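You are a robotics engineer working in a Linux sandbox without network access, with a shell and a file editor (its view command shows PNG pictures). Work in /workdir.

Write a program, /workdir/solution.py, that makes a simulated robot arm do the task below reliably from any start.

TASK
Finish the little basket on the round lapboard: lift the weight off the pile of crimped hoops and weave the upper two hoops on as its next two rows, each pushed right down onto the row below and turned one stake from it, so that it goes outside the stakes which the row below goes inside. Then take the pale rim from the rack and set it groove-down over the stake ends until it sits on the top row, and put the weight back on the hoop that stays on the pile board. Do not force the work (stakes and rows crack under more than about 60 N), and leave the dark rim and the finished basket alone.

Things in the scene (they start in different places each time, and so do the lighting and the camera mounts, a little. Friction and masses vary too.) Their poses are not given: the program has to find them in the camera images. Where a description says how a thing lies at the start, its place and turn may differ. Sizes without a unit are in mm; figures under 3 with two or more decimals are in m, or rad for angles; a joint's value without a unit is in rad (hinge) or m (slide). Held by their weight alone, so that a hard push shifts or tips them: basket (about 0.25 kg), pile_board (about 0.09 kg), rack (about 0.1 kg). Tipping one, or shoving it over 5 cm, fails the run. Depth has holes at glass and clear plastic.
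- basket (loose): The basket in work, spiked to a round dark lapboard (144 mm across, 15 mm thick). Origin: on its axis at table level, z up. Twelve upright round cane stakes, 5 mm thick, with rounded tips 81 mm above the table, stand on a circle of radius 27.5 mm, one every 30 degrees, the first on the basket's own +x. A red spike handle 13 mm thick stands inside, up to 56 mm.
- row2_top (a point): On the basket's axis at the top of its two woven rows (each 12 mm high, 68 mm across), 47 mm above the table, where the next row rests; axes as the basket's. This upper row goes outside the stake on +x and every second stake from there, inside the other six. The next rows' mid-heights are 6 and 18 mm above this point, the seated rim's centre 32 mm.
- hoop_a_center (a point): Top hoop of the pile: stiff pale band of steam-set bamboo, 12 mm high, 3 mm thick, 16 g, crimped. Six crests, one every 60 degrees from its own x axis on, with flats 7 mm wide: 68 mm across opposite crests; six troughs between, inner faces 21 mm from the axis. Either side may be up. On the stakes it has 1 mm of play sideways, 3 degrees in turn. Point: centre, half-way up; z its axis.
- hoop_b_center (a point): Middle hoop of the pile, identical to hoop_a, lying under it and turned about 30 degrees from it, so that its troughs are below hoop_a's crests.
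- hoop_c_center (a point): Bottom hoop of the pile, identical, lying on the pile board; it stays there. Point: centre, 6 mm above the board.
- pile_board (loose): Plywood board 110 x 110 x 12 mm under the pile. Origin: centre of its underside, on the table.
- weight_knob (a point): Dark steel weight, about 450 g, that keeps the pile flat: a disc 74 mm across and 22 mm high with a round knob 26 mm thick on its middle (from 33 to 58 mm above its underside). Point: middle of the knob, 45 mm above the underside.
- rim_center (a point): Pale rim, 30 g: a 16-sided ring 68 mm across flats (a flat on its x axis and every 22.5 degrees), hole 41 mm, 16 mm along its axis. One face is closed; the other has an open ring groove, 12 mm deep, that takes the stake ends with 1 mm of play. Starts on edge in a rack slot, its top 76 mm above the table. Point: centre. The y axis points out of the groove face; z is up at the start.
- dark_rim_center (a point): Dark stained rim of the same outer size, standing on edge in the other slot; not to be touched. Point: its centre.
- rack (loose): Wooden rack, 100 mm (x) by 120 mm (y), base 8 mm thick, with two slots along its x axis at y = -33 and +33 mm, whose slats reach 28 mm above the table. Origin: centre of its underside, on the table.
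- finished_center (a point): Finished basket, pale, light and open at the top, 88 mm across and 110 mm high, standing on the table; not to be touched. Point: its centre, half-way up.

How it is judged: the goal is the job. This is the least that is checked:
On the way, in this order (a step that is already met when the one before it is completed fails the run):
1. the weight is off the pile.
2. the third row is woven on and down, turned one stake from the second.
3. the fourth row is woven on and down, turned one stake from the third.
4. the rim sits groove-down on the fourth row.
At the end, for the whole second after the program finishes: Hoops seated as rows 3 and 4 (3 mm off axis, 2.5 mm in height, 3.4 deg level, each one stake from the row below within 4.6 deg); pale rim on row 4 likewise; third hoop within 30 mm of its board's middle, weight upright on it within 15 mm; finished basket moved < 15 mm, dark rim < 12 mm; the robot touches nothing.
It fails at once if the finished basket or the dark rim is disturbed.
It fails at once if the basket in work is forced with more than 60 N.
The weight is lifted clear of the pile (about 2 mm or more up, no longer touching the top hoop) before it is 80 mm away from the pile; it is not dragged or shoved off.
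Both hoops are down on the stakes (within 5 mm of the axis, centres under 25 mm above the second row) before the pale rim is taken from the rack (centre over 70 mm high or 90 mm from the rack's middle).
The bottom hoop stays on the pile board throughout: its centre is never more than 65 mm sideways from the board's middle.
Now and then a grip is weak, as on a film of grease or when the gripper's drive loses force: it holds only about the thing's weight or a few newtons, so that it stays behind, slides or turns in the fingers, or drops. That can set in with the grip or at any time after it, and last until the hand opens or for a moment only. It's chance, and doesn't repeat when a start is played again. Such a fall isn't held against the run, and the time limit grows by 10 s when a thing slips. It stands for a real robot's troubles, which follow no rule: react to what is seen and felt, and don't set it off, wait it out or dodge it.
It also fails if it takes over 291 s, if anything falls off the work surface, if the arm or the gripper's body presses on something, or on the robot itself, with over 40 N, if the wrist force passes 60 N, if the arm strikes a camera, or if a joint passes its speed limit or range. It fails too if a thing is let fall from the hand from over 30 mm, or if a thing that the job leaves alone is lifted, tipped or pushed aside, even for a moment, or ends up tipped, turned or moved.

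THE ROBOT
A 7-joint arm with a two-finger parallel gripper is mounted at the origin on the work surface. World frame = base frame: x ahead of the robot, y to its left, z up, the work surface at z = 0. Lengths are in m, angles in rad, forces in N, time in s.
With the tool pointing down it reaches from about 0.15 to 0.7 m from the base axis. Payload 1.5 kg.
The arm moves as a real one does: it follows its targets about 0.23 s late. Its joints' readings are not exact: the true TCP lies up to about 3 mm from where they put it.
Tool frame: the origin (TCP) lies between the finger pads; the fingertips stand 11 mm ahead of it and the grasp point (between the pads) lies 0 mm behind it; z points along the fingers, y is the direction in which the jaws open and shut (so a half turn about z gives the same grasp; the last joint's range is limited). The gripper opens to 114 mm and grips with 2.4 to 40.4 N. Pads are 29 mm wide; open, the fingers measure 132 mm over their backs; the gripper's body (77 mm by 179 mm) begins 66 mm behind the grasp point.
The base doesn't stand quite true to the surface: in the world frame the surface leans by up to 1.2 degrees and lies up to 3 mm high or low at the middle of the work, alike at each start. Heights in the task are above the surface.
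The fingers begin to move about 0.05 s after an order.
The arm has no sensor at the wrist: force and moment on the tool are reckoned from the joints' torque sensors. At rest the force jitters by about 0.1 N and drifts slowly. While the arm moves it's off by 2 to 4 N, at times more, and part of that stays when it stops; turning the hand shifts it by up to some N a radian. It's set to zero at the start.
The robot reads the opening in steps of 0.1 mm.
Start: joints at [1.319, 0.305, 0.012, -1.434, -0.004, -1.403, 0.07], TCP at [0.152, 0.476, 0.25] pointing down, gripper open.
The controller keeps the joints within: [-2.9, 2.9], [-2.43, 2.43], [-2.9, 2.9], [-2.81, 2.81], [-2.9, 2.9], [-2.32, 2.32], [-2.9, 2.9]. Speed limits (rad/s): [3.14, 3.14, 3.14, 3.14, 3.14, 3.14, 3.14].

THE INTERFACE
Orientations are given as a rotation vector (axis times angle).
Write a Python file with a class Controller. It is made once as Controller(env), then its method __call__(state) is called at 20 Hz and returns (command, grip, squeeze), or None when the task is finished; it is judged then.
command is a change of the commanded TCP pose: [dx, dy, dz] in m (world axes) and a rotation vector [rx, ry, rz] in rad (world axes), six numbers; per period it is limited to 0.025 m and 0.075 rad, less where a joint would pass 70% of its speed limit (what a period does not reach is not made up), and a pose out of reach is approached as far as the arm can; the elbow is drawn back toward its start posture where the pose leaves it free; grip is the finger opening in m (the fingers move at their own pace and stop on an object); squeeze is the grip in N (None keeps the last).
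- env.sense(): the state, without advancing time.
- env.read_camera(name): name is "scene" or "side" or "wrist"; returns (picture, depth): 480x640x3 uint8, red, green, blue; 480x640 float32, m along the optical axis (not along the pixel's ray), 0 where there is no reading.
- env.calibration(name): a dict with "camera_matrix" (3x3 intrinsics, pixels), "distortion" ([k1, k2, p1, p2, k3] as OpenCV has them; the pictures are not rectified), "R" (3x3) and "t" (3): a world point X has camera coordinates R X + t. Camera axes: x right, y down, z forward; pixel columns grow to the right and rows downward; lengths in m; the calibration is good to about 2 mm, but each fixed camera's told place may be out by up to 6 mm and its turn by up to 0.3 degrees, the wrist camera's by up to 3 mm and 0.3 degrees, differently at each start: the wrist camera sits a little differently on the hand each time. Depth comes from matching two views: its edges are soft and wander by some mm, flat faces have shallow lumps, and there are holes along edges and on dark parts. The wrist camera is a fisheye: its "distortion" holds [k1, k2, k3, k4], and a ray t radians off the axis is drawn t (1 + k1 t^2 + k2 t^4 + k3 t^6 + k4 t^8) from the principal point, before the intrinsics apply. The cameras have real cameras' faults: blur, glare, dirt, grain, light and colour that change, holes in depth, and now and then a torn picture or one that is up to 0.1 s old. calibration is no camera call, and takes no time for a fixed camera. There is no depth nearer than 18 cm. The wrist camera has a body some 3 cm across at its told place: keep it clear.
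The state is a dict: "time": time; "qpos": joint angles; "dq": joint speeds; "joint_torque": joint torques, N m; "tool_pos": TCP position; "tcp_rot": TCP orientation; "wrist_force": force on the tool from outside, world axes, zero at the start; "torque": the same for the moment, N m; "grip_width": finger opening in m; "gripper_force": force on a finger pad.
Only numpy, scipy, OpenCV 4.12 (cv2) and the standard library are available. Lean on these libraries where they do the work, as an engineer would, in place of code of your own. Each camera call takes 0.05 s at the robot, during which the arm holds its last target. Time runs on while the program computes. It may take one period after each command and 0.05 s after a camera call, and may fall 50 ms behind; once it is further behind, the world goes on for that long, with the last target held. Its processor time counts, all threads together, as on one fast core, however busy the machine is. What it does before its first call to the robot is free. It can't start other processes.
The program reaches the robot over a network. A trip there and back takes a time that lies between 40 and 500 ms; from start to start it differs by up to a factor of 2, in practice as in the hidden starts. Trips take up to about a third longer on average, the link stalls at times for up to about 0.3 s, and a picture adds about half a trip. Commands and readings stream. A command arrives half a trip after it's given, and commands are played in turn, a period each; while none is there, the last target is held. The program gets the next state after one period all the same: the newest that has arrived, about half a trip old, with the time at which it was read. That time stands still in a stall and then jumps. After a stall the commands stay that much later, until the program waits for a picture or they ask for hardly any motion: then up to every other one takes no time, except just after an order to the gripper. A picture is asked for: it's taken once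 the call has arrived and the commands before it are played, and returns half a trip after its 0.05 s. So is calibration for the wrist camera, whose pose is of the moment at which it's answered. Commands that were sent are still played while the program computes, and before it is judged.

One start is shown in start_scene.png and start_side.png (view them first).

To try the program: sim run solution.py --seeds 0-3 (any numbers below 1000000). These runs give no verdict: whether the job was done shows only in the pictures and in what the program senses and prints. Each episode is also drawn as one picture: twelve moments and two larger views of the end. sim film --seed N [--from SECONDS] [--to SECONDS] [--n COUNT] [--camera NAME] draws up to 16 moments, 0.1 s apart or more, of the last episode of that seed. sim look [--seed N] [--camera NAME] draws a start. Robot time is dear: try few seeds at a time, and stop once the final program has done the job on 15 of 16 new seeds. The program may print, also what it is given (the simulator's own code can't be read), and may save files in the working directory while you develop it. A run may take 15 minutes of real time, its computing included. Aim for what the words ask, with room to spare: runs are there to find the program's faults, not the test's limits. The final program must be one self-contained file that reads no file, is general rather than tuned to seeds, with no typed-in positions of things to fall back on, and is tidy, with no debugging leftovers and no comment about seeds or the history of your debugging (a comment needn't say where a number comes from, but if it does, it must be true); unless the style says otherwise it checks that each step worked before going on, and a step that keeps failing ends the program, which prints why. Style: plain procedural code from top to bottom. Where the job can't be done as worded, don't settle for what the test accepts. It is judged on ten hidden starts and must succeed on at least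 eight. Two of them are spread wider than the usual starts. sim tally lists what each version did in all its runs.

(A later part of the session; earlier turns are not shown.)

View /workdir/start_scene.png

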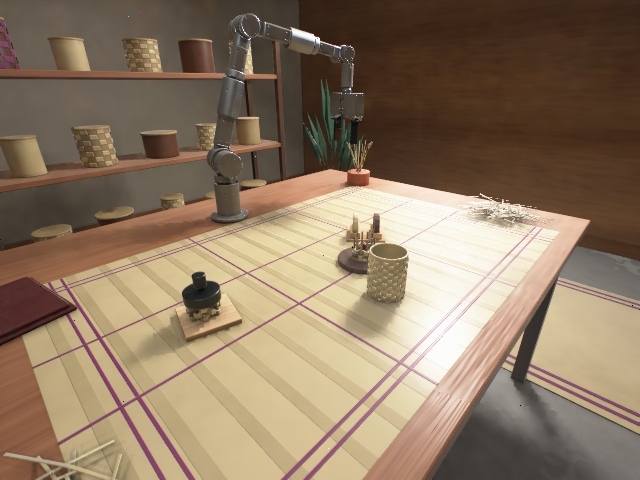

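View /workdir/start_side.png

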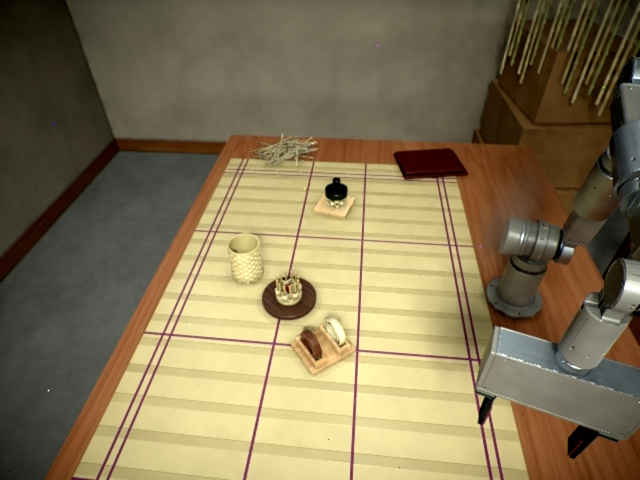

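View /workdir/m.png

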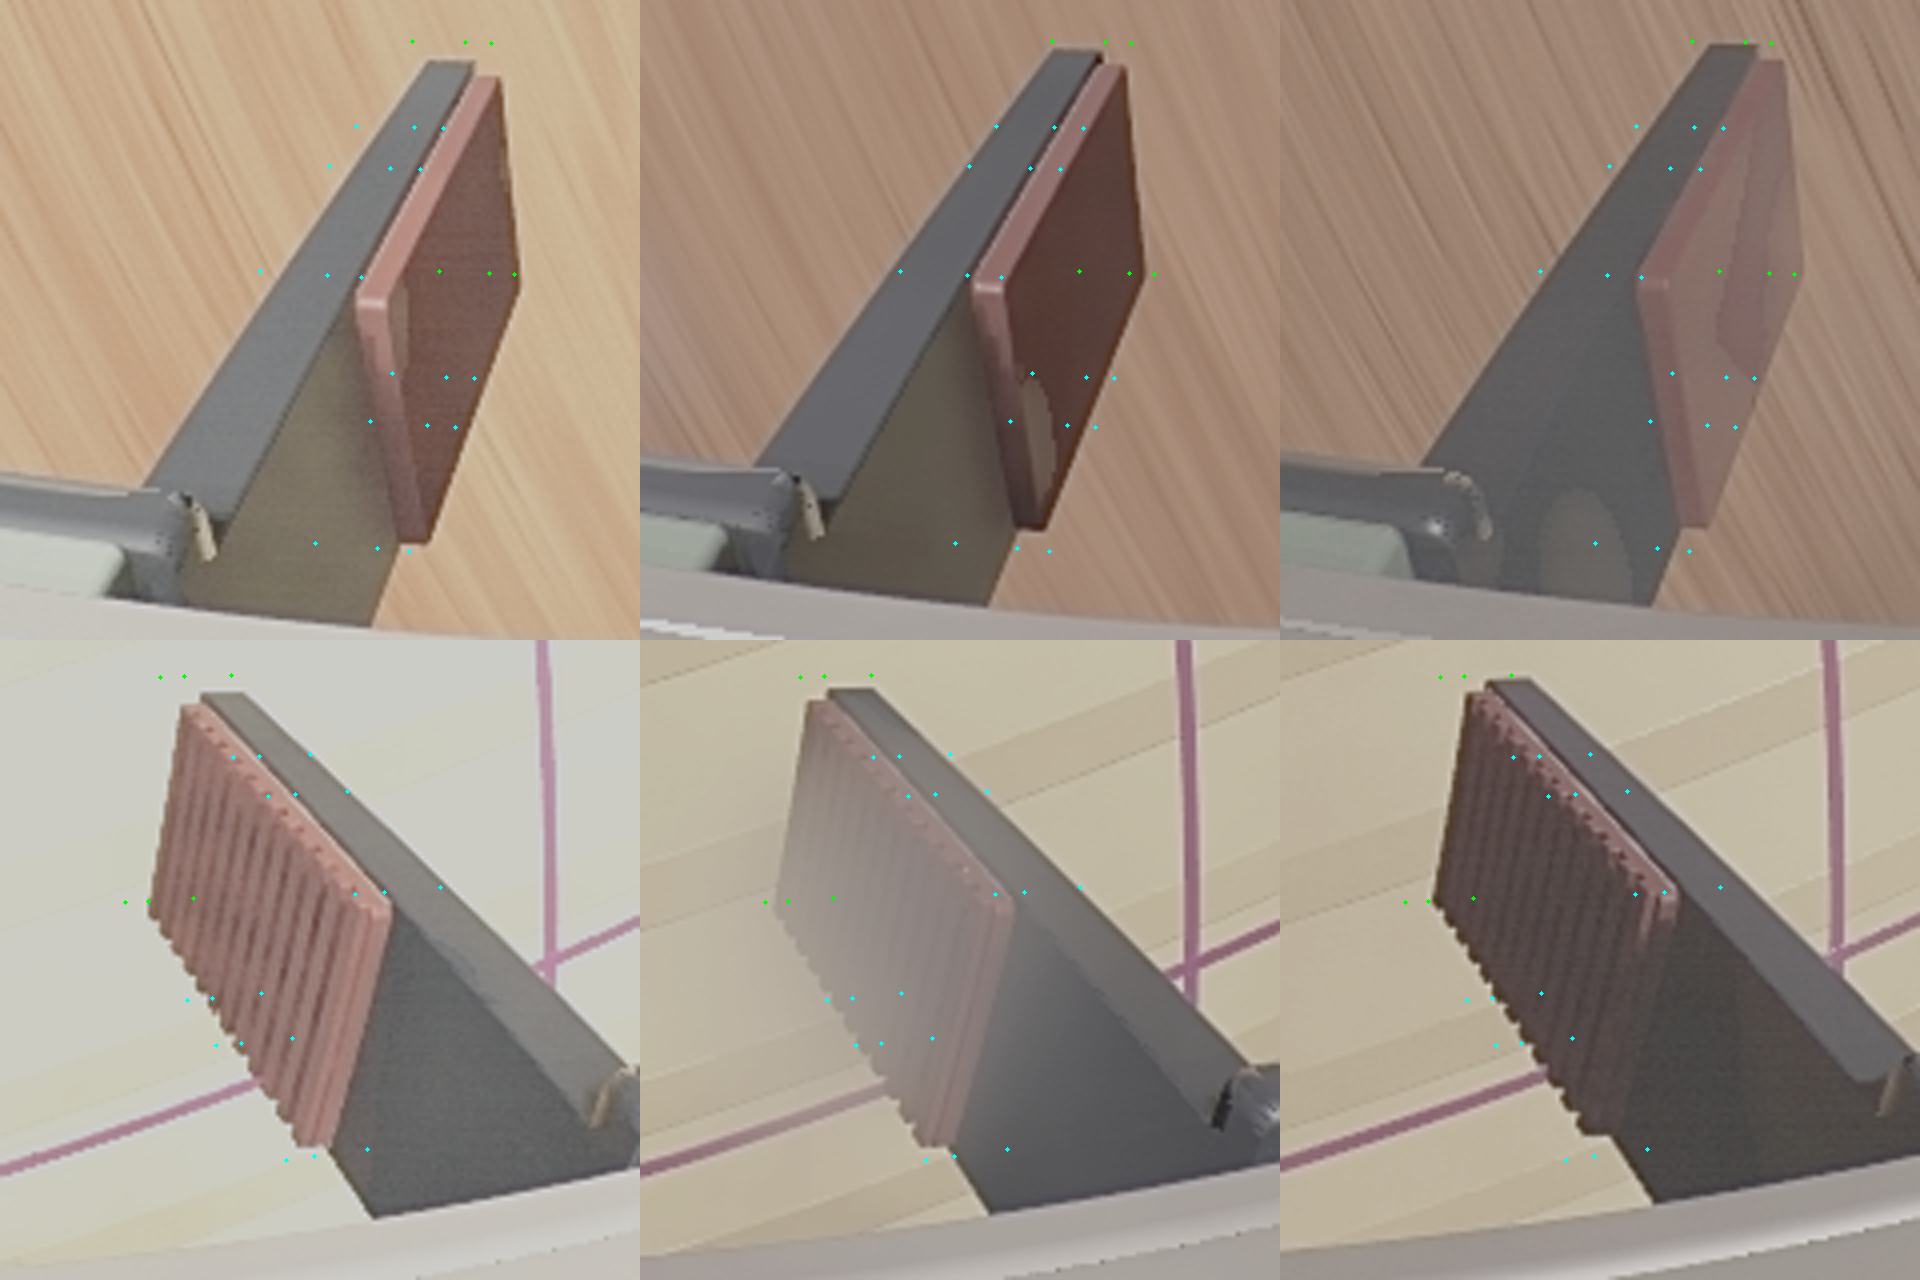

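```bash
cd /workdir; cat > dev/p1_core.py <<'E'
"""Weave two hoops onto the basket, cap it with the pale rim and put the weight back.

The fixed cameras give the rough layout. Everything exact is measured with the wrist camera:
things that lie somewhere by fitting their shapes to its depth picture, things in the hand
(too near for depth) by fitting their outlines to its colour picture. The job is a generator
that yields one command per period; see do_job() at the end.

Poses are 4x4 matrices in m. The shapes of things are written in mm.
"""
from itertools import product
from types import SimpleNamespace

import cv2
import numpy as np
from scipy import ndimage
from scipy.optimize import least_squares
from scipy.spatial.transform import Rotation

MM = 1e-3
DEG = np.pi / 180
X, Y, Z = np.eye(3)
inv = np.linalg.inv
norm = np.linalg.norm


class Slipped(Exception):
    """The thing is no longer held as it should be."""


class GiveUp(Exception):
    """The job cannot go on."""


# ---------------------------------------------------------------- poses

def frame(pos=(0, 0, 0), rotvec=(0, 0, 0)):
    pose = np.eye(4)
    pose[:3, :3] = cv2.Rodrigues(np.array(rotvec, float))[0]
    pose[:3, 3] = pos
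    return pose


def frame_from_axes(pos, z, near_x):
    z = z / norm(z)
    y = np.cross(z, near_x)
    y /= norm(y)
    pose = frame(pos)
    pose[:3, :3] = np.c_[np.cross(y, z), y, z]
    return pose


def shifted(pose, offset):
    return frame(offset) @ pose


def transform(pose, points):
    return points @ pose[:3, :3].T + pose[:3, 3]


def rotvec_between(a, b):
    return Rotation.from_matrix(b[:3, :3] @ a[:3, :3].T).as_rotvec()


def angle_between(u, v):
    return np.arccos(np.clip(u @ v, -1, 1))


def wrap(angle, period=2 * np.pi):
    return (angle + period / 2) % period - period / 2


def heading(vector):
    return np.arctan2(vector[1], vector[0])


# ---------------------------------------------------------------- shapes
# Each shape is a signed distance (mm) of points x, y, z (mm) given in the thing's own frame.

def block(*spans):
    """Distance to the box low <= value <= high, for spans of (value, low, high)."""
    over = np.stack(np.broadcast_arrays(*[abs(v - (a + b) / 2) - (b - a) / 2 for v, a, b in spans]))
    return np.sqrt((np.maximum(over, 0) ** 2).sum(0)) + np.minimum(over.max(0), 0)


def turned(x, y, z, *sections):
    """Distance to a body of revolution made of (inner, outer, bottom, top) sections."""
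    r = np.hypot(x, y)
    return np.min([block((r, a or -b, b), (z, low, high)) for a, b, low, high in sections], 0)


def folded(x, y, period):
    """Map points into the half sector next to +x of a shape that repeats with this period."""
    r, a = np.hypot(x, y), abs(wrap(np.arctan2(y, x), period))
    return r * np.cos(a), r * np.sin(a)


# The middle line of a hoop's band, from the middle of a crest to the middle of a trough.
BAND = np.array([[32.5, 0.0], [32.5, 3.4], [20.6, 9.3], [19.49, 11.25]])


def hoop_shape(x, y, z):
    u, v = folded(x, y, 60 * DEG)
    gaps = []
    for (u0, v0), (du, dv) in zip(BAND, np.diff(BAND, axis=0)):
        along = np.clip(((u - u0) * du + (v - v0) * dv) / (du * du + dv * dv), 0, 1)
        gaps.append(np.hypot(u - u0 - along * du, v - v0 - along * dv))
    return block((np.min(gaps, 0), -1.5, 1.5), (z, -6, 6))


def rim_shape(x, y, z):
    """Here the rim's axis is z, and the groove opens toward -z."""
    u = folded(x, y, 22.5 * DEG)[0]
    return np.min([block((u, 20.5, 34), (z, 4, 8)), block((u, 20.5, 23.5), (z, -8, 8)),
                   block((u, 31, 34), (z, -8, 8))], 0)


def solid_rim_shape(x, y, z):
    return block((folded(x, y, 22.5 * DEG)[0], 20.5, 34), (z, -8, 8))


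def weight_shape(x, y, z):
    """The origin is the middle of the knob."""
    return turned(x, y, z, (0, 37, -45, -23), (0, 8, -23, -12), (0, 13, -12, 13))


def basket_shape(x, y, z):
    u, v = folded(x, y, 30 * DEG)
    stakes = np.sqrt((u - 27.5) ** 2 + v ** 2 + (z - np.clip(z, 20, 78.5)) ** 2) - 2.5
    c, s = np.cos(30 * DEG), np.sin(30 * DEG)
    return np.min([turned(x, y, z, (0, 72, 0, 15), (0, 35, 15, 23), (0, 6.5, 23, 56)), stakes,
                   hoop_shape(c * x + s * y, c * y - s * x, z - 29), hoop_shape(x, y, z - 41)], 0)


def board_shape(x, y, z):
    return block((x, -55, 55), (y, -55, 55), (z, 0, 12))


def rack_shape(x, y, z):
    walls = np.maximum(block((x, -43, 43), (abs(y), 17, 49), (z, 0, 28)),
                       -block((x, -37, 37), (abs(y), 23.5, 42.5)))
    return np.minimum(block((x, -50, 50), (y, -60, 60), (z, 0, 8)), walls)


def finished_shape(x, y, z):
    return turned(x, y, z, (40, 44, 0, 110), (0, 44, 0, 5))


def loaded_pile_shape(x, y, z):
    return turned(x, y, z, (0, 62, 0, 12), (0, 31, 12, 48), (0, 37, 48, 70), (0, 13, 70, 106))


def loaded_rack_shape(x, y, z):
    return np.minimum(rack_shape(x, y, z), solid_rim_shape(x, z - 42, abs(y) - 33))


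def distance(shape, pose, points):
    """Signed distance (mm) of world points from a shape at a pose."""
    return shape(*(transform(inv(pose), points) / MM).T)


# ---------------------------------------------------------------- outlines
# An outline is a list of short edge pieces, as an array [piece, end, xyz] in m.

def outline(lines, step=2.0):
    pieces = []
    for line in lines:
        for a, b in zip(line, line[1:]):
            cuts = np.linspace(a, b, max(1, round(norm(np.subtract(b, a)) / step)) + 1)
            pieces += zip(cuts, cuts[1:])
    return np.array(pieces) * MM


def polygon(radius, sides, z):
    """A closed regular polygon with this distance from the axis to its flats."""
    a = (np.arange(sides + 1) + 0.5) * 2 * np.pi / sides
    return np.c_[np.c_[np.cos(a), np.sin(a)] * radius / np.cos(np.pi / sides), np.full(sides + 1, z)]


def band_side(offset, z):
    """The closed line that runs beside the middle line of a hoop's band."""
    corners = BAND[1:3] @ [1, 1j]
    corners = np.outer(np.exp(60j * DEG * np.arange(6)), np.r_[corners[::-1].conj(), corners]).ravel()
    after = np.roll(corners, -1) - corners
    after /= abs(after)
    before = np.roll(after, 1)
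    corners = corners - 1j * offset * (after + before) / (1 + (after * before.conj()).real)
    corners = np.r_[corners, corners[0]]
    return np.c_[corners.real, corners.imag, np.full(len(corners), z)]


HOOP_OUTLINE = outline([band_side(side, z) for side in (-1.5, 1.5) for z in (-6, 6)])
RIM_OUTLINE = outline([polygon(r, 16, z) for r in (20.5, 34) for z in (-8, 8)]
                      + [polygon(r, 16, -8) for r in (23.5, 31)])
LAPBOARD_OUTLINE = outline([polygon(71.8, 72, 15)], step=7)


def finger_outline(opening, g=(14.5,10.5,14.5,11,8,11.5,-14.5)):
    """The edges of both fingers that the wrist camera sees against the background."""
    y = opening / 2 / MM
    return outline([np.multiply(line, (1, side, 1)) for side in (-1, 1) for line in (
        [(12, y, g[1]), (-12, y, g[1])], [(g[6], y, 8), (g[6], y, -35)],
        [(g[2], y + 3.5, g[3]), (g[2], y + 7.5, g[3])], [(g[2], y + g[4], 11), (g[2], y + g[5], -40)])], step=1.0)


def fingers_shape(opening):
    y0 = opening / 2 / MM
    return lambda x, y, z: np.minimum(block((x, -15, 15), (abs(y), y0, y0 + 11), (z, -70, 11)),
                                      block((x, -39, 39), (z, -130, -66)))


# ---------------------------------------------------------------- pictures

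def pixel_rays(calibration):
    """For each pixel, the point that it sees at a depth of 1 m."""
    v, u = np.mgrid[:480, :640]
    pixels = np.dstack([u, v]).reshape(-1, 1, 2).astype(float)
    fisheye = len(calibration["distortion"]) == 4
    undistort = cv2.fisheye.undistortPoints if fisheye else cv2.undistortPoints
    flat = undistort(pixels, np.array(calibration["camera_matrix"]), np.array(calibration["distortion"]))
    return np.dstack([flat.reshape(480, 640, 2), np.ones((480, 640))])


def camera_pose(calibration):
    pose = frame(calibration["t"])
    pose[:3, :3] = calibration["R"]
    return inv(pose)


def project(view, points):
    """Pixels of world points in a wrist view."""
    local = transform(inv(view.camera), points.reshape(-1, 3))
    pixels = cv2.fisheye.distortPoints((local[:, :2] / local[:, 2:])[None], *view.lens)
    return pixels.reshape(points.shape[:-1] + (2,))


def sample(picture, pixels):
    maps = pixels.astype(np.float32).reshape(len(pixels), -1, 2)
    return cv2.remap(picture, maps, None, cv2.INTER_LINEAR).reshape(pixels.shape[:-1] + picture.shape[2:])


def edge_maps(picture):
    """How sharply the colour changes (0 to 1) across each of eight directions."""
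    log = np.log(cv2.GaussianBlur(picture.astype(np.float32), (0, 0), 0.8) + 12)
    gx, gy = cv2.Sobel(log, -1, 1, 0, scale=1 / 8), cv2.Sobel(log, -1, 0, 1, scale=1 / 8)
    xx, xy, yy = (cv2.transform(m, np.ones((1, 3))) for m in (gx * gx, gx * gy, gy * gy))
    maps = []
    for a in np.arange(8) * np.pi / 8:
        c, s = float(np.cos(a)), float(np.sin(a))
        across = np.sqrt(np.maximum(c * c * xx + 2 * c * s * xy + s * s * yy, 0))
        maps.append(across / (across + np.sqrt(np.maximum(xx + yy - across ** 2, 0)) + 0.04))
    return np.array(maps), gx, gy


def visible(view, pose, pieces, solids):
    """The pieces of an outline that none of the (shape, pose) solids hides from the camera."""
    middles = transform(pose, pieces.mean(1))
    toward = view.camera[:3, 3] - middles
    toward /= norm(toward, axis=1, keepdims=True)
    steps = np.r_[np.arange(1, 16, 1.0), np.arange(16, 130, 4.0)] * MM
    rays = (middles[:, None] + toward[:, None] * steps[:, None]).reshape(-1, 3)
    clear = np.ones(len(pieces), bool)
    for shape, place in solids:
        clear &= distance(shape, place, rays).reshape(len(pieces), -1).min(1) > 0.05
    return pieces[clear]


def project_pieces(view, pose, pieces):
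    """Middles and unit normals, in the picture, of the pieces of an outline."""
    ends = project(view, transform(pose, pieces))
    normals = (ends[:, 1] - ends[:, 0])[:, ::-1] * (1, -1)
    return ends.mean(1), normals / norm(normals, axis=1, keepdims=True)


def edge_scores(view, poses, pieces):
    """How well an outline lies on edges of the picture, for poses that are turned alike."""
    normals = project_pieces(view, poses[0], pieces)[1]
    direction = np.round(heading(normals.T) / (np.pi / 8)).astype(int) % 8
    pixels = project(view, transform(poses[0], pieces.mean(1)) + (poses[:, None, :3, 3] - poses[0, :3, 3]))
    u, v = np.moveaxis(np.clip(np.round(pixels), 0, (639, 479)).astype(int), -1, 0)
    return view.edges[direction, v, u].mean(1)


def fit_outline(view, pose, pieces, freedom, reaches=(2.5, 1.5, 1.5)):
    """Pull an outline onto the nearest picture edges. Returns the pose and the share on an edge.

    freedom tells how far (m, rad) the pose may be off along and about its own axes.
    """
    start, freedom = pose, np.array(freedom, float)
    change = np.zeros(np.count_nonzero(freedom))
    scale = np.diag(freedom)[freedom > 0]

    def moved(change):
        return start @ frame(*np.split(change @ scale, 2))

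    for reach in reaches:
        middles, normals = project_pieces(view, moved(change), pieces)
        offsets = np.arange(-reach, reach + 0.01, 0.125)
        pixels = middles[:, None] + normals[:, None] * offsets[:, None]
        slope = norm(sample(view.gx, pixels) * normals[:, None, :1]
                     + sample(view.gy, pixels) * normals[:, None, 1:], axis=2)
        peak = slope.argmax(1)
        strength = slope.max(1) / (slope.max(1) + 0.03) * (peak > 0) * (peak < len(offsets) - 1)
        targets = middles + normals * offsets[peak, None]

        def misses(change):
            return ((project(view, transform(moved(change), pieces.mean(1))) - targets) * normals).sum(1)

        change = least_squares(lambda c: np.r_[misses(c) * strength, 0.5 * c], change,
                               loss="cauchy", f_scale=0.4, max_nfev=8).x
    return moved(change), np.mean((abs(misses(change)) < 0.8) & (strength > 0.25))


def points_near(points, centre, radius, count=1500):
    points = points[norm(points - centre, axis=1) < radius]
    return points[np.linspace(0, len(points) - 1, min(count, len(points))).astype(int)]


def fit_surface(points, shape, pose, freedom, scales=(2.0, 0.7)):
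    """Pull a shape onto depth points. Returns the pose and how many of the points lie on it."""
    if len(points) < 20:
        return pose, 0
    start, freedom = pose, np.array(freedom, float)
    change = np.zeros(np.count_nonzero(freedom))
    scale = np.diag(freedom)[freedom > 0]

    def moved(change):
        return start @ frame(*np.split(change @ scale, 2))

    for soft in scales:
        change = least_squares(lambda c: np.r_[distance(shape, moved(c), points), 0.5 * c], change,
                               loss="cauchy", f_scale=soft, max_nfev=12, ftol=1e-4).x
    return moved(change), support(points, shape, moved(change))


def support(points, shape, pose, soft=1.0):
    return np.exp(-0.5 * (distance(shape, pose, points) / soft) ** 2).sum()


def make_view(picture, depth, rays, lens, tool, mount, opening):
    view = SimpleNamespace(picture=picture, depth=depth, lens=lens, tool=tool, camera=tool @ mount,
                           fingers=(fingers_shape(opening), tool))
    view.points = transform(view.camera, rays[depth > 0] * depth[depth > 0, None])
    view.edges, view.gx, view.gy = edge_maps(picture)
    return view


def best_shift(view, pose, pieces, *offsets):
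    """Try a grid of world offsets; returns the best score and its pose."""
    poses = np.repeat(pose[None], np.prod([len(o) for o in offsets]), 0)
    poses[:, :3, 3] += np.sum(list(product(*offsets)), 1)
    scores = edge_scores(view, poses, pieces)
    return scores.max(), poses[scores.argmax()]


def mount_error(view, opening, g=None):
    """Where the fingers appear in the tool frame, less where they are."""
    pieces = finger_outline(opening) if g is None else finger_outline(opening,g)
    grid = [np.outer(np.arange(-4.5, 4.6, step) * MM, axis) for step, axis in zip((0.5, 0.5, 1), view.tool[:3, :3].T)]
    pose = best_shift(view, view.tool, pieces[::2], *grid)[1]
    pose, share = fit_outline(view, pose, pieces, [3 * MM] * 3 + [0] * 3)
    return (inv(view.tool) @ pose)[:3, 3], share
E
cat > dev/t1.py <<'E'
import pickle,glob,sys,time
sys.path.insert(0,'dev')
from p1_core import *
np.set_printoptions(precision=2,suppress=True,linewidth=200)
rays=None
def mk(s,err=np.zeros(3)):
    global rays
    n,im,d,c,st=s
    if rays is None: rays=pixel_rays(c)
    tool=frame(st['tool_pos'],st['tcp_rot']); mount=frame(-err)@inv(tool)@camera_pose(c)
    return make_view(im,d,rays,(c['camera_matrix'],c['distortion']),tool,mount,st['grip_width']),st['grip_width']
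def draw(view,items,c,w=200,S=3):
    x,y=(project(view,c[None])[0]-w/2).astype(int); x=np.clip(x,0,640-w);y=np.clip(y,0,480-w)
    p=view.picture[y:y+w,x:x+w,::-1]; a=cv2.resize(np.clip(p*(230/np.percentile(p,99)),0,255).astype('u1'),None,fx=S,fy=S,interpolation=cv2.INTER_CUBIC)
    for P,col in items:
        for u in (project(view,P)-[x,y]+.5)*S-.5: cv2.circle(a,tuple(np.round(u).astype(int)),1,col,-1)
    return a
if __name__=='__main__':
    V=[mk(pickle.load(open(f,'rb'))[2]) for f in sorted(glob.glob('data/e2*'))]
    g=np.array((14.5,10.5,14.5,11,8,11.5,-14.5))
    for it in range(4):
        E=[];data=[]
        for v,w in V:
            t=time.time(); e,sh=mount_error(v,w,g); E.append(np.r_[e/MM,sh,time.time()-t])
            pose=v.tool@frame(e); pc=finger_outline(w,g); m,n=project_pieces(v,pose,pc)
            off=np.arange(-4,4,.125); px=m[:,None]+n[:,None]*off[:,None]
            sl=norm(sample(v.gx,px)*n[:,None,:1]+sample(v.gy,px)*n[:,None,1:],axis=2); data.append((v,w,m+n*off[sl.argmax(1),None],n))
        E=np.array(E)
        def res(p):
            g2=p[:7]; e=p[7:].reshape(-1,3); pc={w:finger_outline(w,g2) for w in set(d[1] for d in data)}
            return np.concatenate([((project(v,transform(v.tool@frame(ee*MM),pc[w].mean(1)))-t)*n).sum(1) for (v,w,t,n),ee in zip(data,e)]+[.1*(g2-g),e.mean(0)*3,[30*(g2[0]-14.5)]])
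        p=least_squares(res,np.r_[g,E[:,:3].ravel()],loss='soft_l1',f_scale=.5,max_nfev=10).x; g=p[:7]; print(g,E.mean(0),np.median(abs(res(p))))
    print(E,norm(E[:,:3],axis=1))
    T=[]
    for (v,w),e in list(zip(V,E))[7:10]:
        P=transform(v.tool@frame(e[:3]*MM),finger_outline(w,g).mean(1))
        T.append(np.vstack([draw(v,[(P,(0,255,0))],transform(v.tool,np.array([0,s*.06,-.015])),160,4) for s in (-1,1)]))
    cv2.imwrite('m.png',np.hstack(T))
E
python3 dev/t1.py
```

View /workdir/m.png

```text
Traceback (most recent call last):
  File "/workdir/dev/t1.py", line 32, in <module>
    p=least_squares(res,np.r_[g,E[:,:3].ravel()],loss='soft_l1',f_scale=.5,max_nfev=10).x; g=p[:7]; print(g,E.mean(0),np.median(abs(res(p))))
      ~~~~~~~~~~~~~^^^^^^^^^^^^^^^^^^^^^^^^^^^^^^^^^^^^^^^^^^^^^^^^^^^^^^^^^^^^^^^^^^^^
  File "/workdir/dev/t1.py", line 31, in res
    return np.concatenate([((project(v,transform(v.tool@frame(ee*MM),pc[w].mean(1)))-t)*n).sum(1) for (v,w,t,n),ee in zip(data,e)]+[.1*(g2-g),e.mean(0)*3,[30*(g2[0]-14.5)]])
                             ~~~~~~~~~~~~~~~~~~~~~~~~~~~~~~~~~~~~~~~~~~~~~~~~~~~~~~~^~
ValueError: operands could not be broadcast together with shapes (246,2) (244,2)
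```

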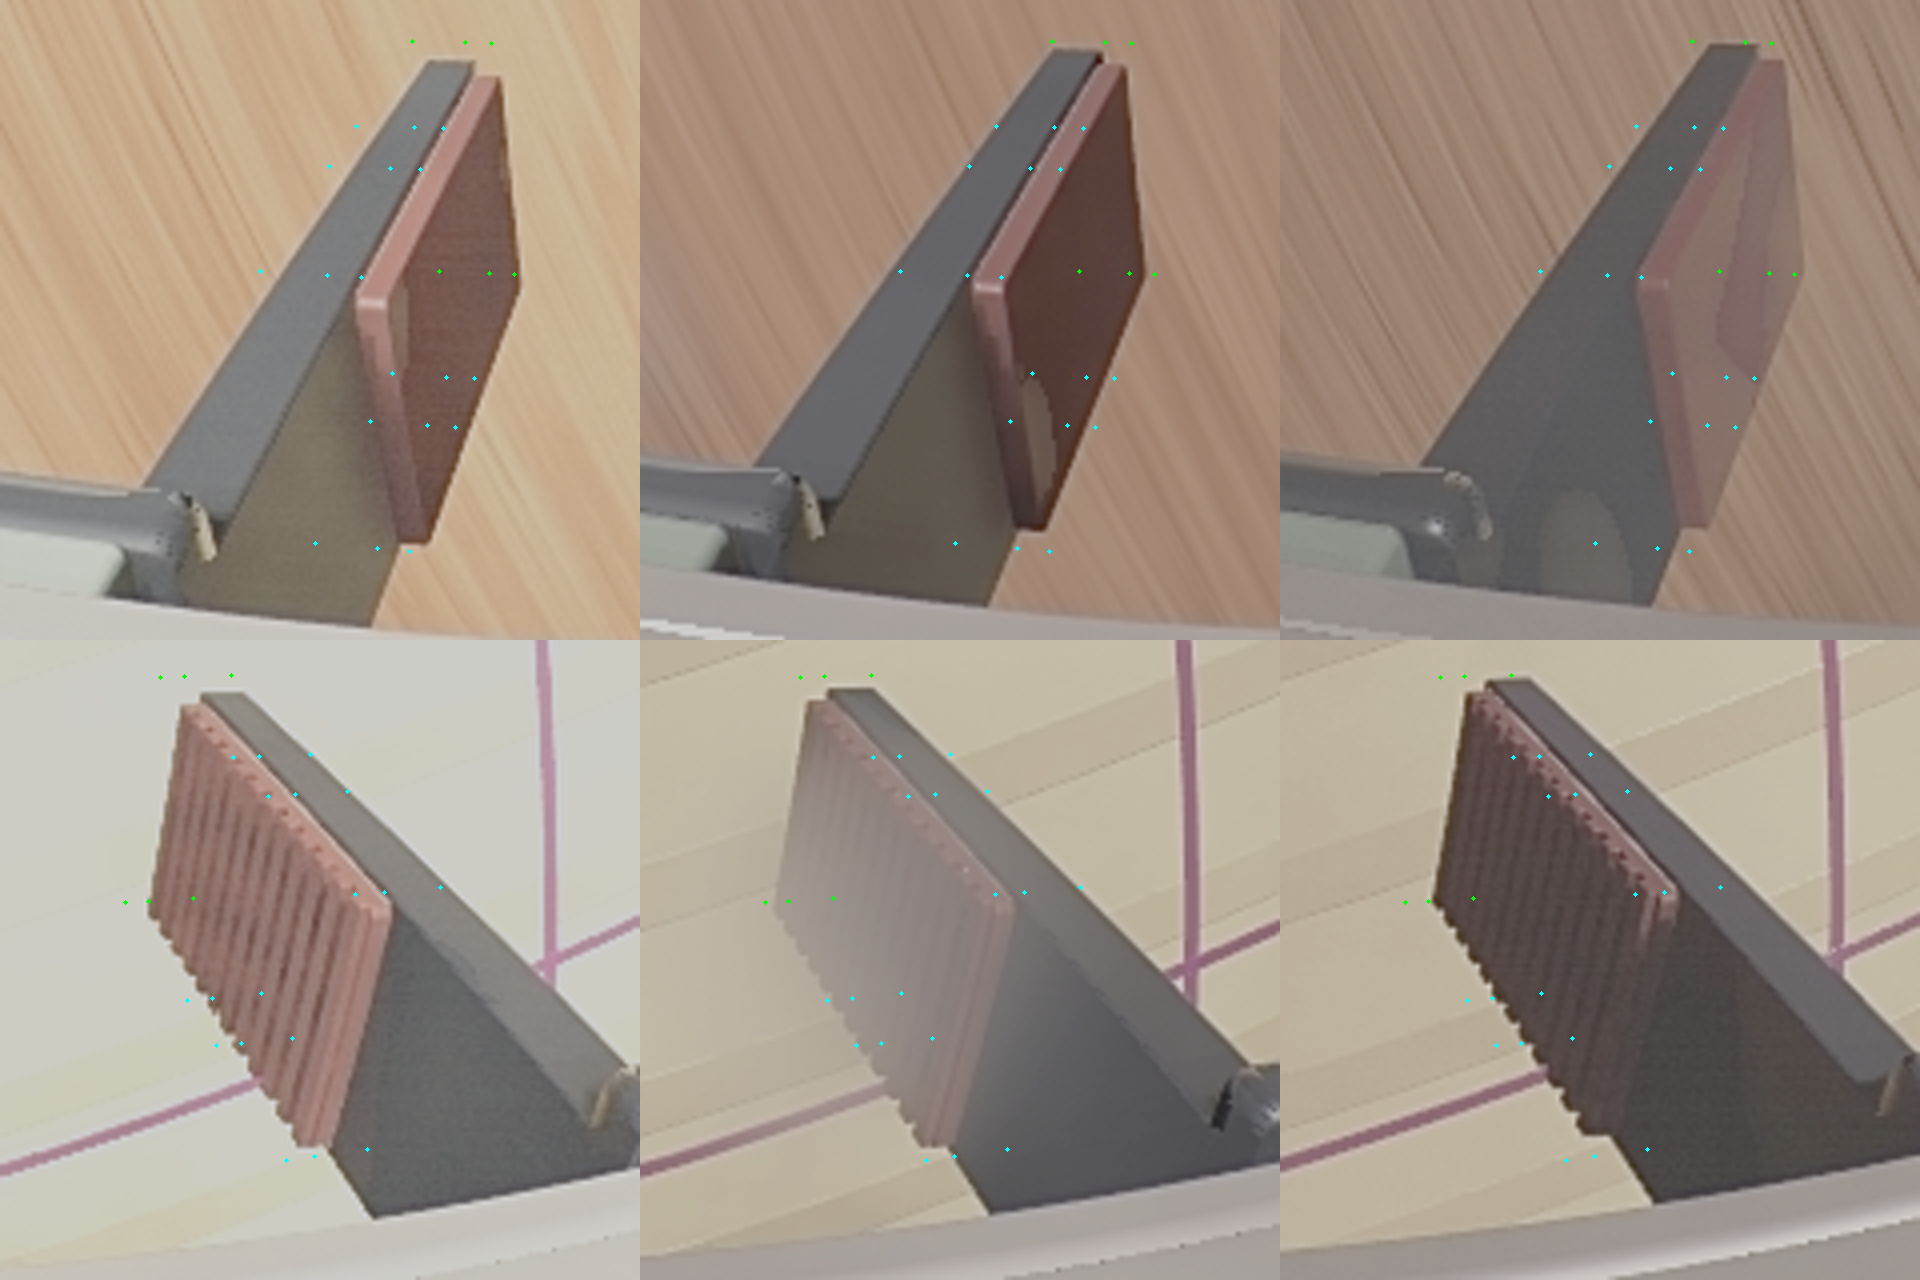

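```bash
cd /workdir; sed -i 's/step=1.0)/step=1.3)/' dev/p1_core.py; sed -i 's/e.mean(0)\*3,\[30\*(g2\[0\]-14.5)\]/e.mean(0)*0,[30*(g2[0]-14.5),30*(g2[6]+14.5),30*(g2[1]-10.8),30*(g2[3]-11)]/' dev/t1.py; python3 dev/t1.py
```

View /workdir/m.png

```text
Traceback (most recent call last):
  File "/workdir/dev/t1.py", line 32, in <module>
    p=least_squares(res,np.r_[g,E[:,:3].ravel()],loss='soft_l1',f_scale=.5,max_nfev=10).x; g=p[:7]; print(g,E.mean(0),np.median(abs(res(p))))
      ~~~~~~~~~~~~~^^^^^^^^^^^^^^^^^^^^^^^^^^^^^^^^^^^^^^^^^^^^^^^^^^^^^^^^^^^^^^^^^^^^
  File "/workdir/dev/t1.py", line 31, in res
    return np.concatenate([((project(v,transform(v.tool@frame(ee*MM),pc[w].mean(1)))-t)*n).sum(1) for (v,w,t,n),ee in zip(data,e)]+[.1*(g2-g),e.mean(0)*0,[30*(g2[0]-14.5),30*(g2[6]+14.5),30*(g2[1]-10.8),30*(g2[3]-11)]])
                             ~~~~~~~~~~~~~~~~~~~~~~~~~~~~~~~~~~~~~~~~~~~~~~~~~~~~~~~^~
ValueError: operands could not be broadcast together with shapes (188,2) (186,2)
```

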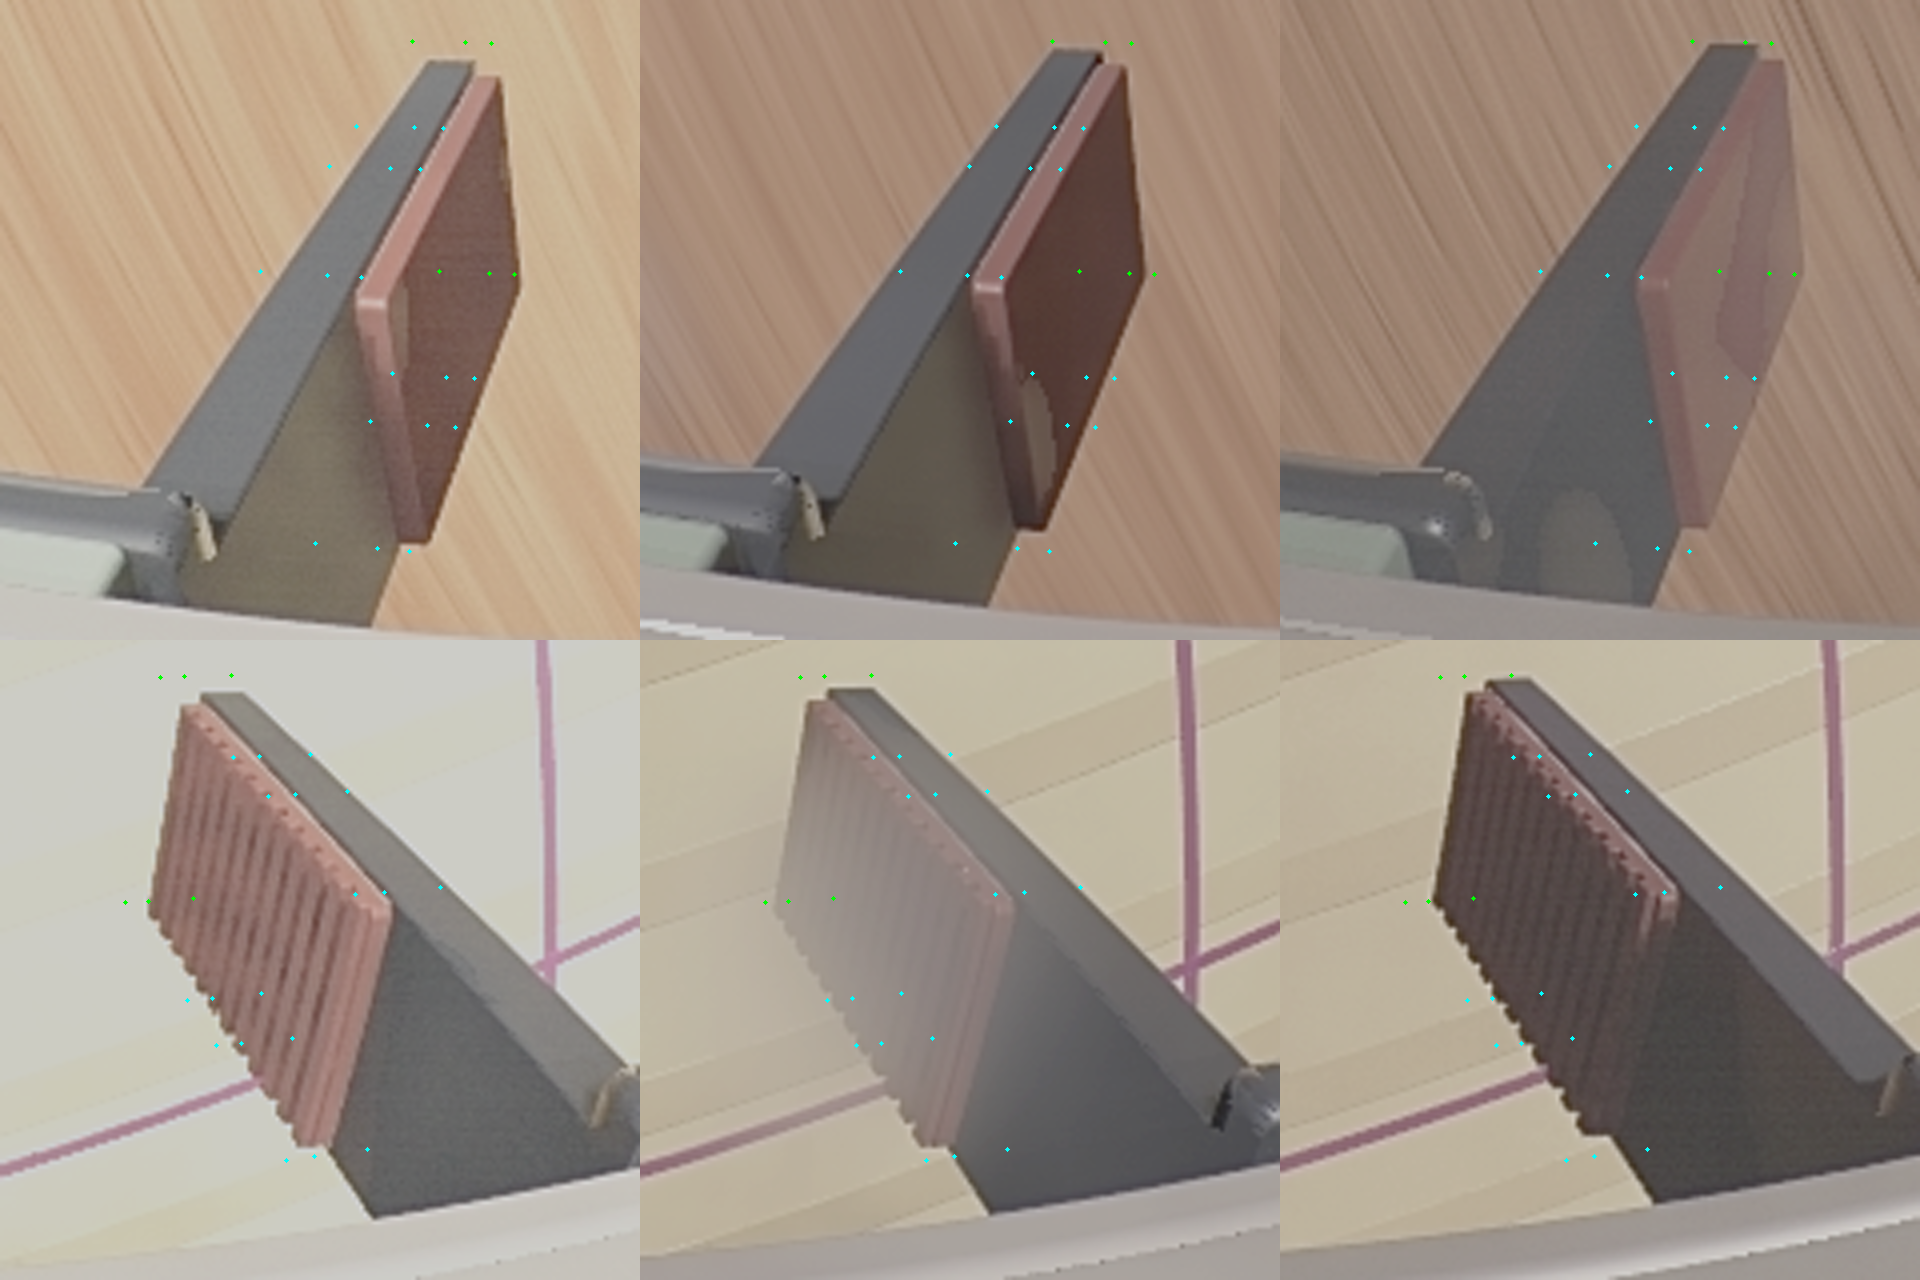

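```bash
cd /workdir; python3 - <<'E'
s=open('dev/t1.py').read()
s=s.replace("if __name__=='__main__':","""if __name__=='__main__':
    import p1_core
    def ol(lines,step=0):
        out=[]
        for (a,b),n in zip(lines,[18,30,5,36]*2):
            c=np.linspace(a,b,n+1); out+=zip(c,c[1:])
        return np.array(out)*MM
    p1_core.outline=ol""")
open('dev/t1.py','w').write(s)
E
python3 dev/t1.py && echo ok
```

```text
[ 14.5   10.59  12.58  11.96   8.56   9.99 -14.43] [-0.29  0.67 -2.35  0.4   0.04] 0.22752272658401937
[ 14.5   10.65  12.49  12.09   8.58  10.03 -14.5 ] [ 1.48  0.69 -2.38  0.95  0.03] 0.22727501318502524
[ 14.5    9.85  12.51  11.24   8.52   9.99 -14.5 ] [ 1.54  0.69 -2.43  0.96  0.03] 0.23440026813164044
[ 14.5    9.84  12.43  11.36   8.59  10.05 -14.5 ] [ 1.55  0.7  -1.63  0.96  0.03] 0.22998746682208093
[[ 0.39  1.69 -2.01  0.98  0.03]
 [-0.3   1.12 -1.17  0.93  0.03]
 [ 2.19  0.88 -2.47  0.98  0.03]
 [ 0.84 -1.17 -1.61  0.97  0.03]
 [ 2.57  0.96  1.13  0.98  0.03]
 [ 4.01  1.43 -0.04  0.95  0.03]
 [ 1.96  0.06 -2.07  1.    0.03]
 [ 1.94  1.71 -3.27  0.99  0.03]
 [ 1.19 -0.38 -1.85  0.91  0.03]
 [ 2.05  2.01 -1.86  0.99  0.03]
 [ 0.27 -1.11  0.33  1.    0.03]
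 [-0.35  1.7  -0.85  0.91  0.03]
 [ 2.95  0.44 -3.18  0.88  0.03]
 [ 1.95  2.31 -2.6   0.94  0.03]
 [ 0.72  1.46 -1.55  0.99  0.03]
 [ 2.42 -1.97 -3.05  0.98  0.03]] [2.66 1.65 3.42 2.16 2.97 4.26 2.86 4.17 2.23 3.43 1.19 1.93 4.36 3.99 2.25 4.36]
ok
```

```bash
cd /workdir; python3 - <<'E'
s=open('dev/p1_core.py').read()
s=s.replace("""    y = opening / 2 / MM
    return outline([np.mul""","""    y = opening / 2 / MM + g[0]
    return outline([np.mul""").replace("g=(14.5,10.5,14.5,11,8,11.5,-14.5)","g=(0.4,10,13.5,11,8.5,10,-13.5)")
open('dev/p1_core.py','w').write(s)
s=open('dev/t1.py').read()
s=s.replace("g=np.array((14.5,10.5,14.5,11,8,11.5,-14.5))","""g=np.array((0.4,10,13.5,11,8.5,10,-13.5)); idx=list(range(16))
    for sd,j in ((1,3),(5,5)):
        sh=pickle.load(open(f'data/e3_{sd}.pkl','rb'))[1]
        for k in ('weight','pile_top','weight_pre','held_basket_top','rack0','weight_held'): V.append(mk(sh[k])); idx.append(j)""")
s=s.replace("e=p[7:].reshape(-1,3);","e0=p[7:].reshape(-1,3); e=e0[idx];").replace("e.mean(0)*0,[30*(g2[0]-14.5),30*(g2[6]+14.5),30*(g2[1]-10.8),30*(g2[3]-11)]","e0.mean(0)*1").replace("E[:,:3].ravel()","E[:16,:3].ravel()").replace("E.mean(0)","E[:16].mean(0)").replace("loss='soft_l1',f_scale=.5,max_nfev=10","loss='soft_l1',f_scale=.5,max_nfev=25")
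open('dev/t1.py','w').write(s)
E
python3 dev/t1.py && echo ok
```

View /workdir/m.png

```text
[ -0.14   7.39  14.14   9.43   8.51   9.94 -12.68] [ 0.1   0.8  -0.56  0.95  0.03] 0.22166706234932665
[ -0.13   7.7   14.17   9.72   8.49   9.97 -12.68] [0.   0.66 0.32 0.96 0.03] 0.23361410224885548
[ -0.14   7.6   14.16   9.62   8.49   9.97 -12.67] [-0.04  0.66  0.06  0.96  0.03] 0.23069001037389117
[ -0.14   7.6   14.16   9.62   8.49   9.97 -12.67] [-0.01  0.66  0.1   0.96  0.03] 0.23312604177926138
[[-1.17  1.65 -0.38  0.98  0.03]
 [-1.87  1.09  0.64  0.92  0.03]
 [ 0.63  0.84 -0.67  0.98  0.03]
 [-0.72 -1.23  0.06  0.97  0.03]
 [ 1.02  0.9   2.77  0.99  0.03]
 [ 2.45  1.38  1.6   0.93  0.03]
 [ 0.39  0.03 -0.35  0.98  0.03]
 [ 0.37  1.68 -1.6   0.99  0.03]
 [-0.36 -0.39  0.13  0.92  0.03]
 [ 0.49  1.97 -0.01  0.99  0.03]
 [-1.29 -1.13  1.99  0.99  0.03]
 [-1.91  1.66  1.    0.93  0.03]
 [ 1.4   0.39 -1.38  0.87  0.03]
 [ 0.4   2.27 -0.98  0.93  0.03]
 [-0.87  1.41  0.11  0.99  0.03]
 [ 0.85 -2.   -1.28  0.98  0.03]
 [-0.68 -1.27 -0.15  0.99  0.03]
 [-0.69 -1.29 -0.17  0.99  0.03]
 [-0.68 -1.3   0.35  0.94  0.03]
 [-0.66 -1.29  0.03  0.88  0.03]
 [-0.7  -1.21 -0.09  0.99  0.03]
 [-0.85 -1.14  0.72  0.84  0.03]
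 [ 2.48  1.31  1.56  0.99  0.03]
 [ 2.47  1.34  1.43  0.97  0.03]
 [ 2.4   1.4   2.64  0.94  0.03]
 [ 2.5   1.38  1.53  0.93  0.03]
 [ 2.39  1.31  1.57  0.98  0.03]
 [ 2.54  1.47  2.54  0.51  0.03]] [2.06 2.26 1.24 1.43 3.09 3.23 0.53 2.34 0.55 2.03 2.63 2.72 2.   2.5  1.66 2.52 1.45 1.47 1.5  1.45 1.4  1.6  3.21 3.16 3.84 3.24 3.14 3.88]
ok
```

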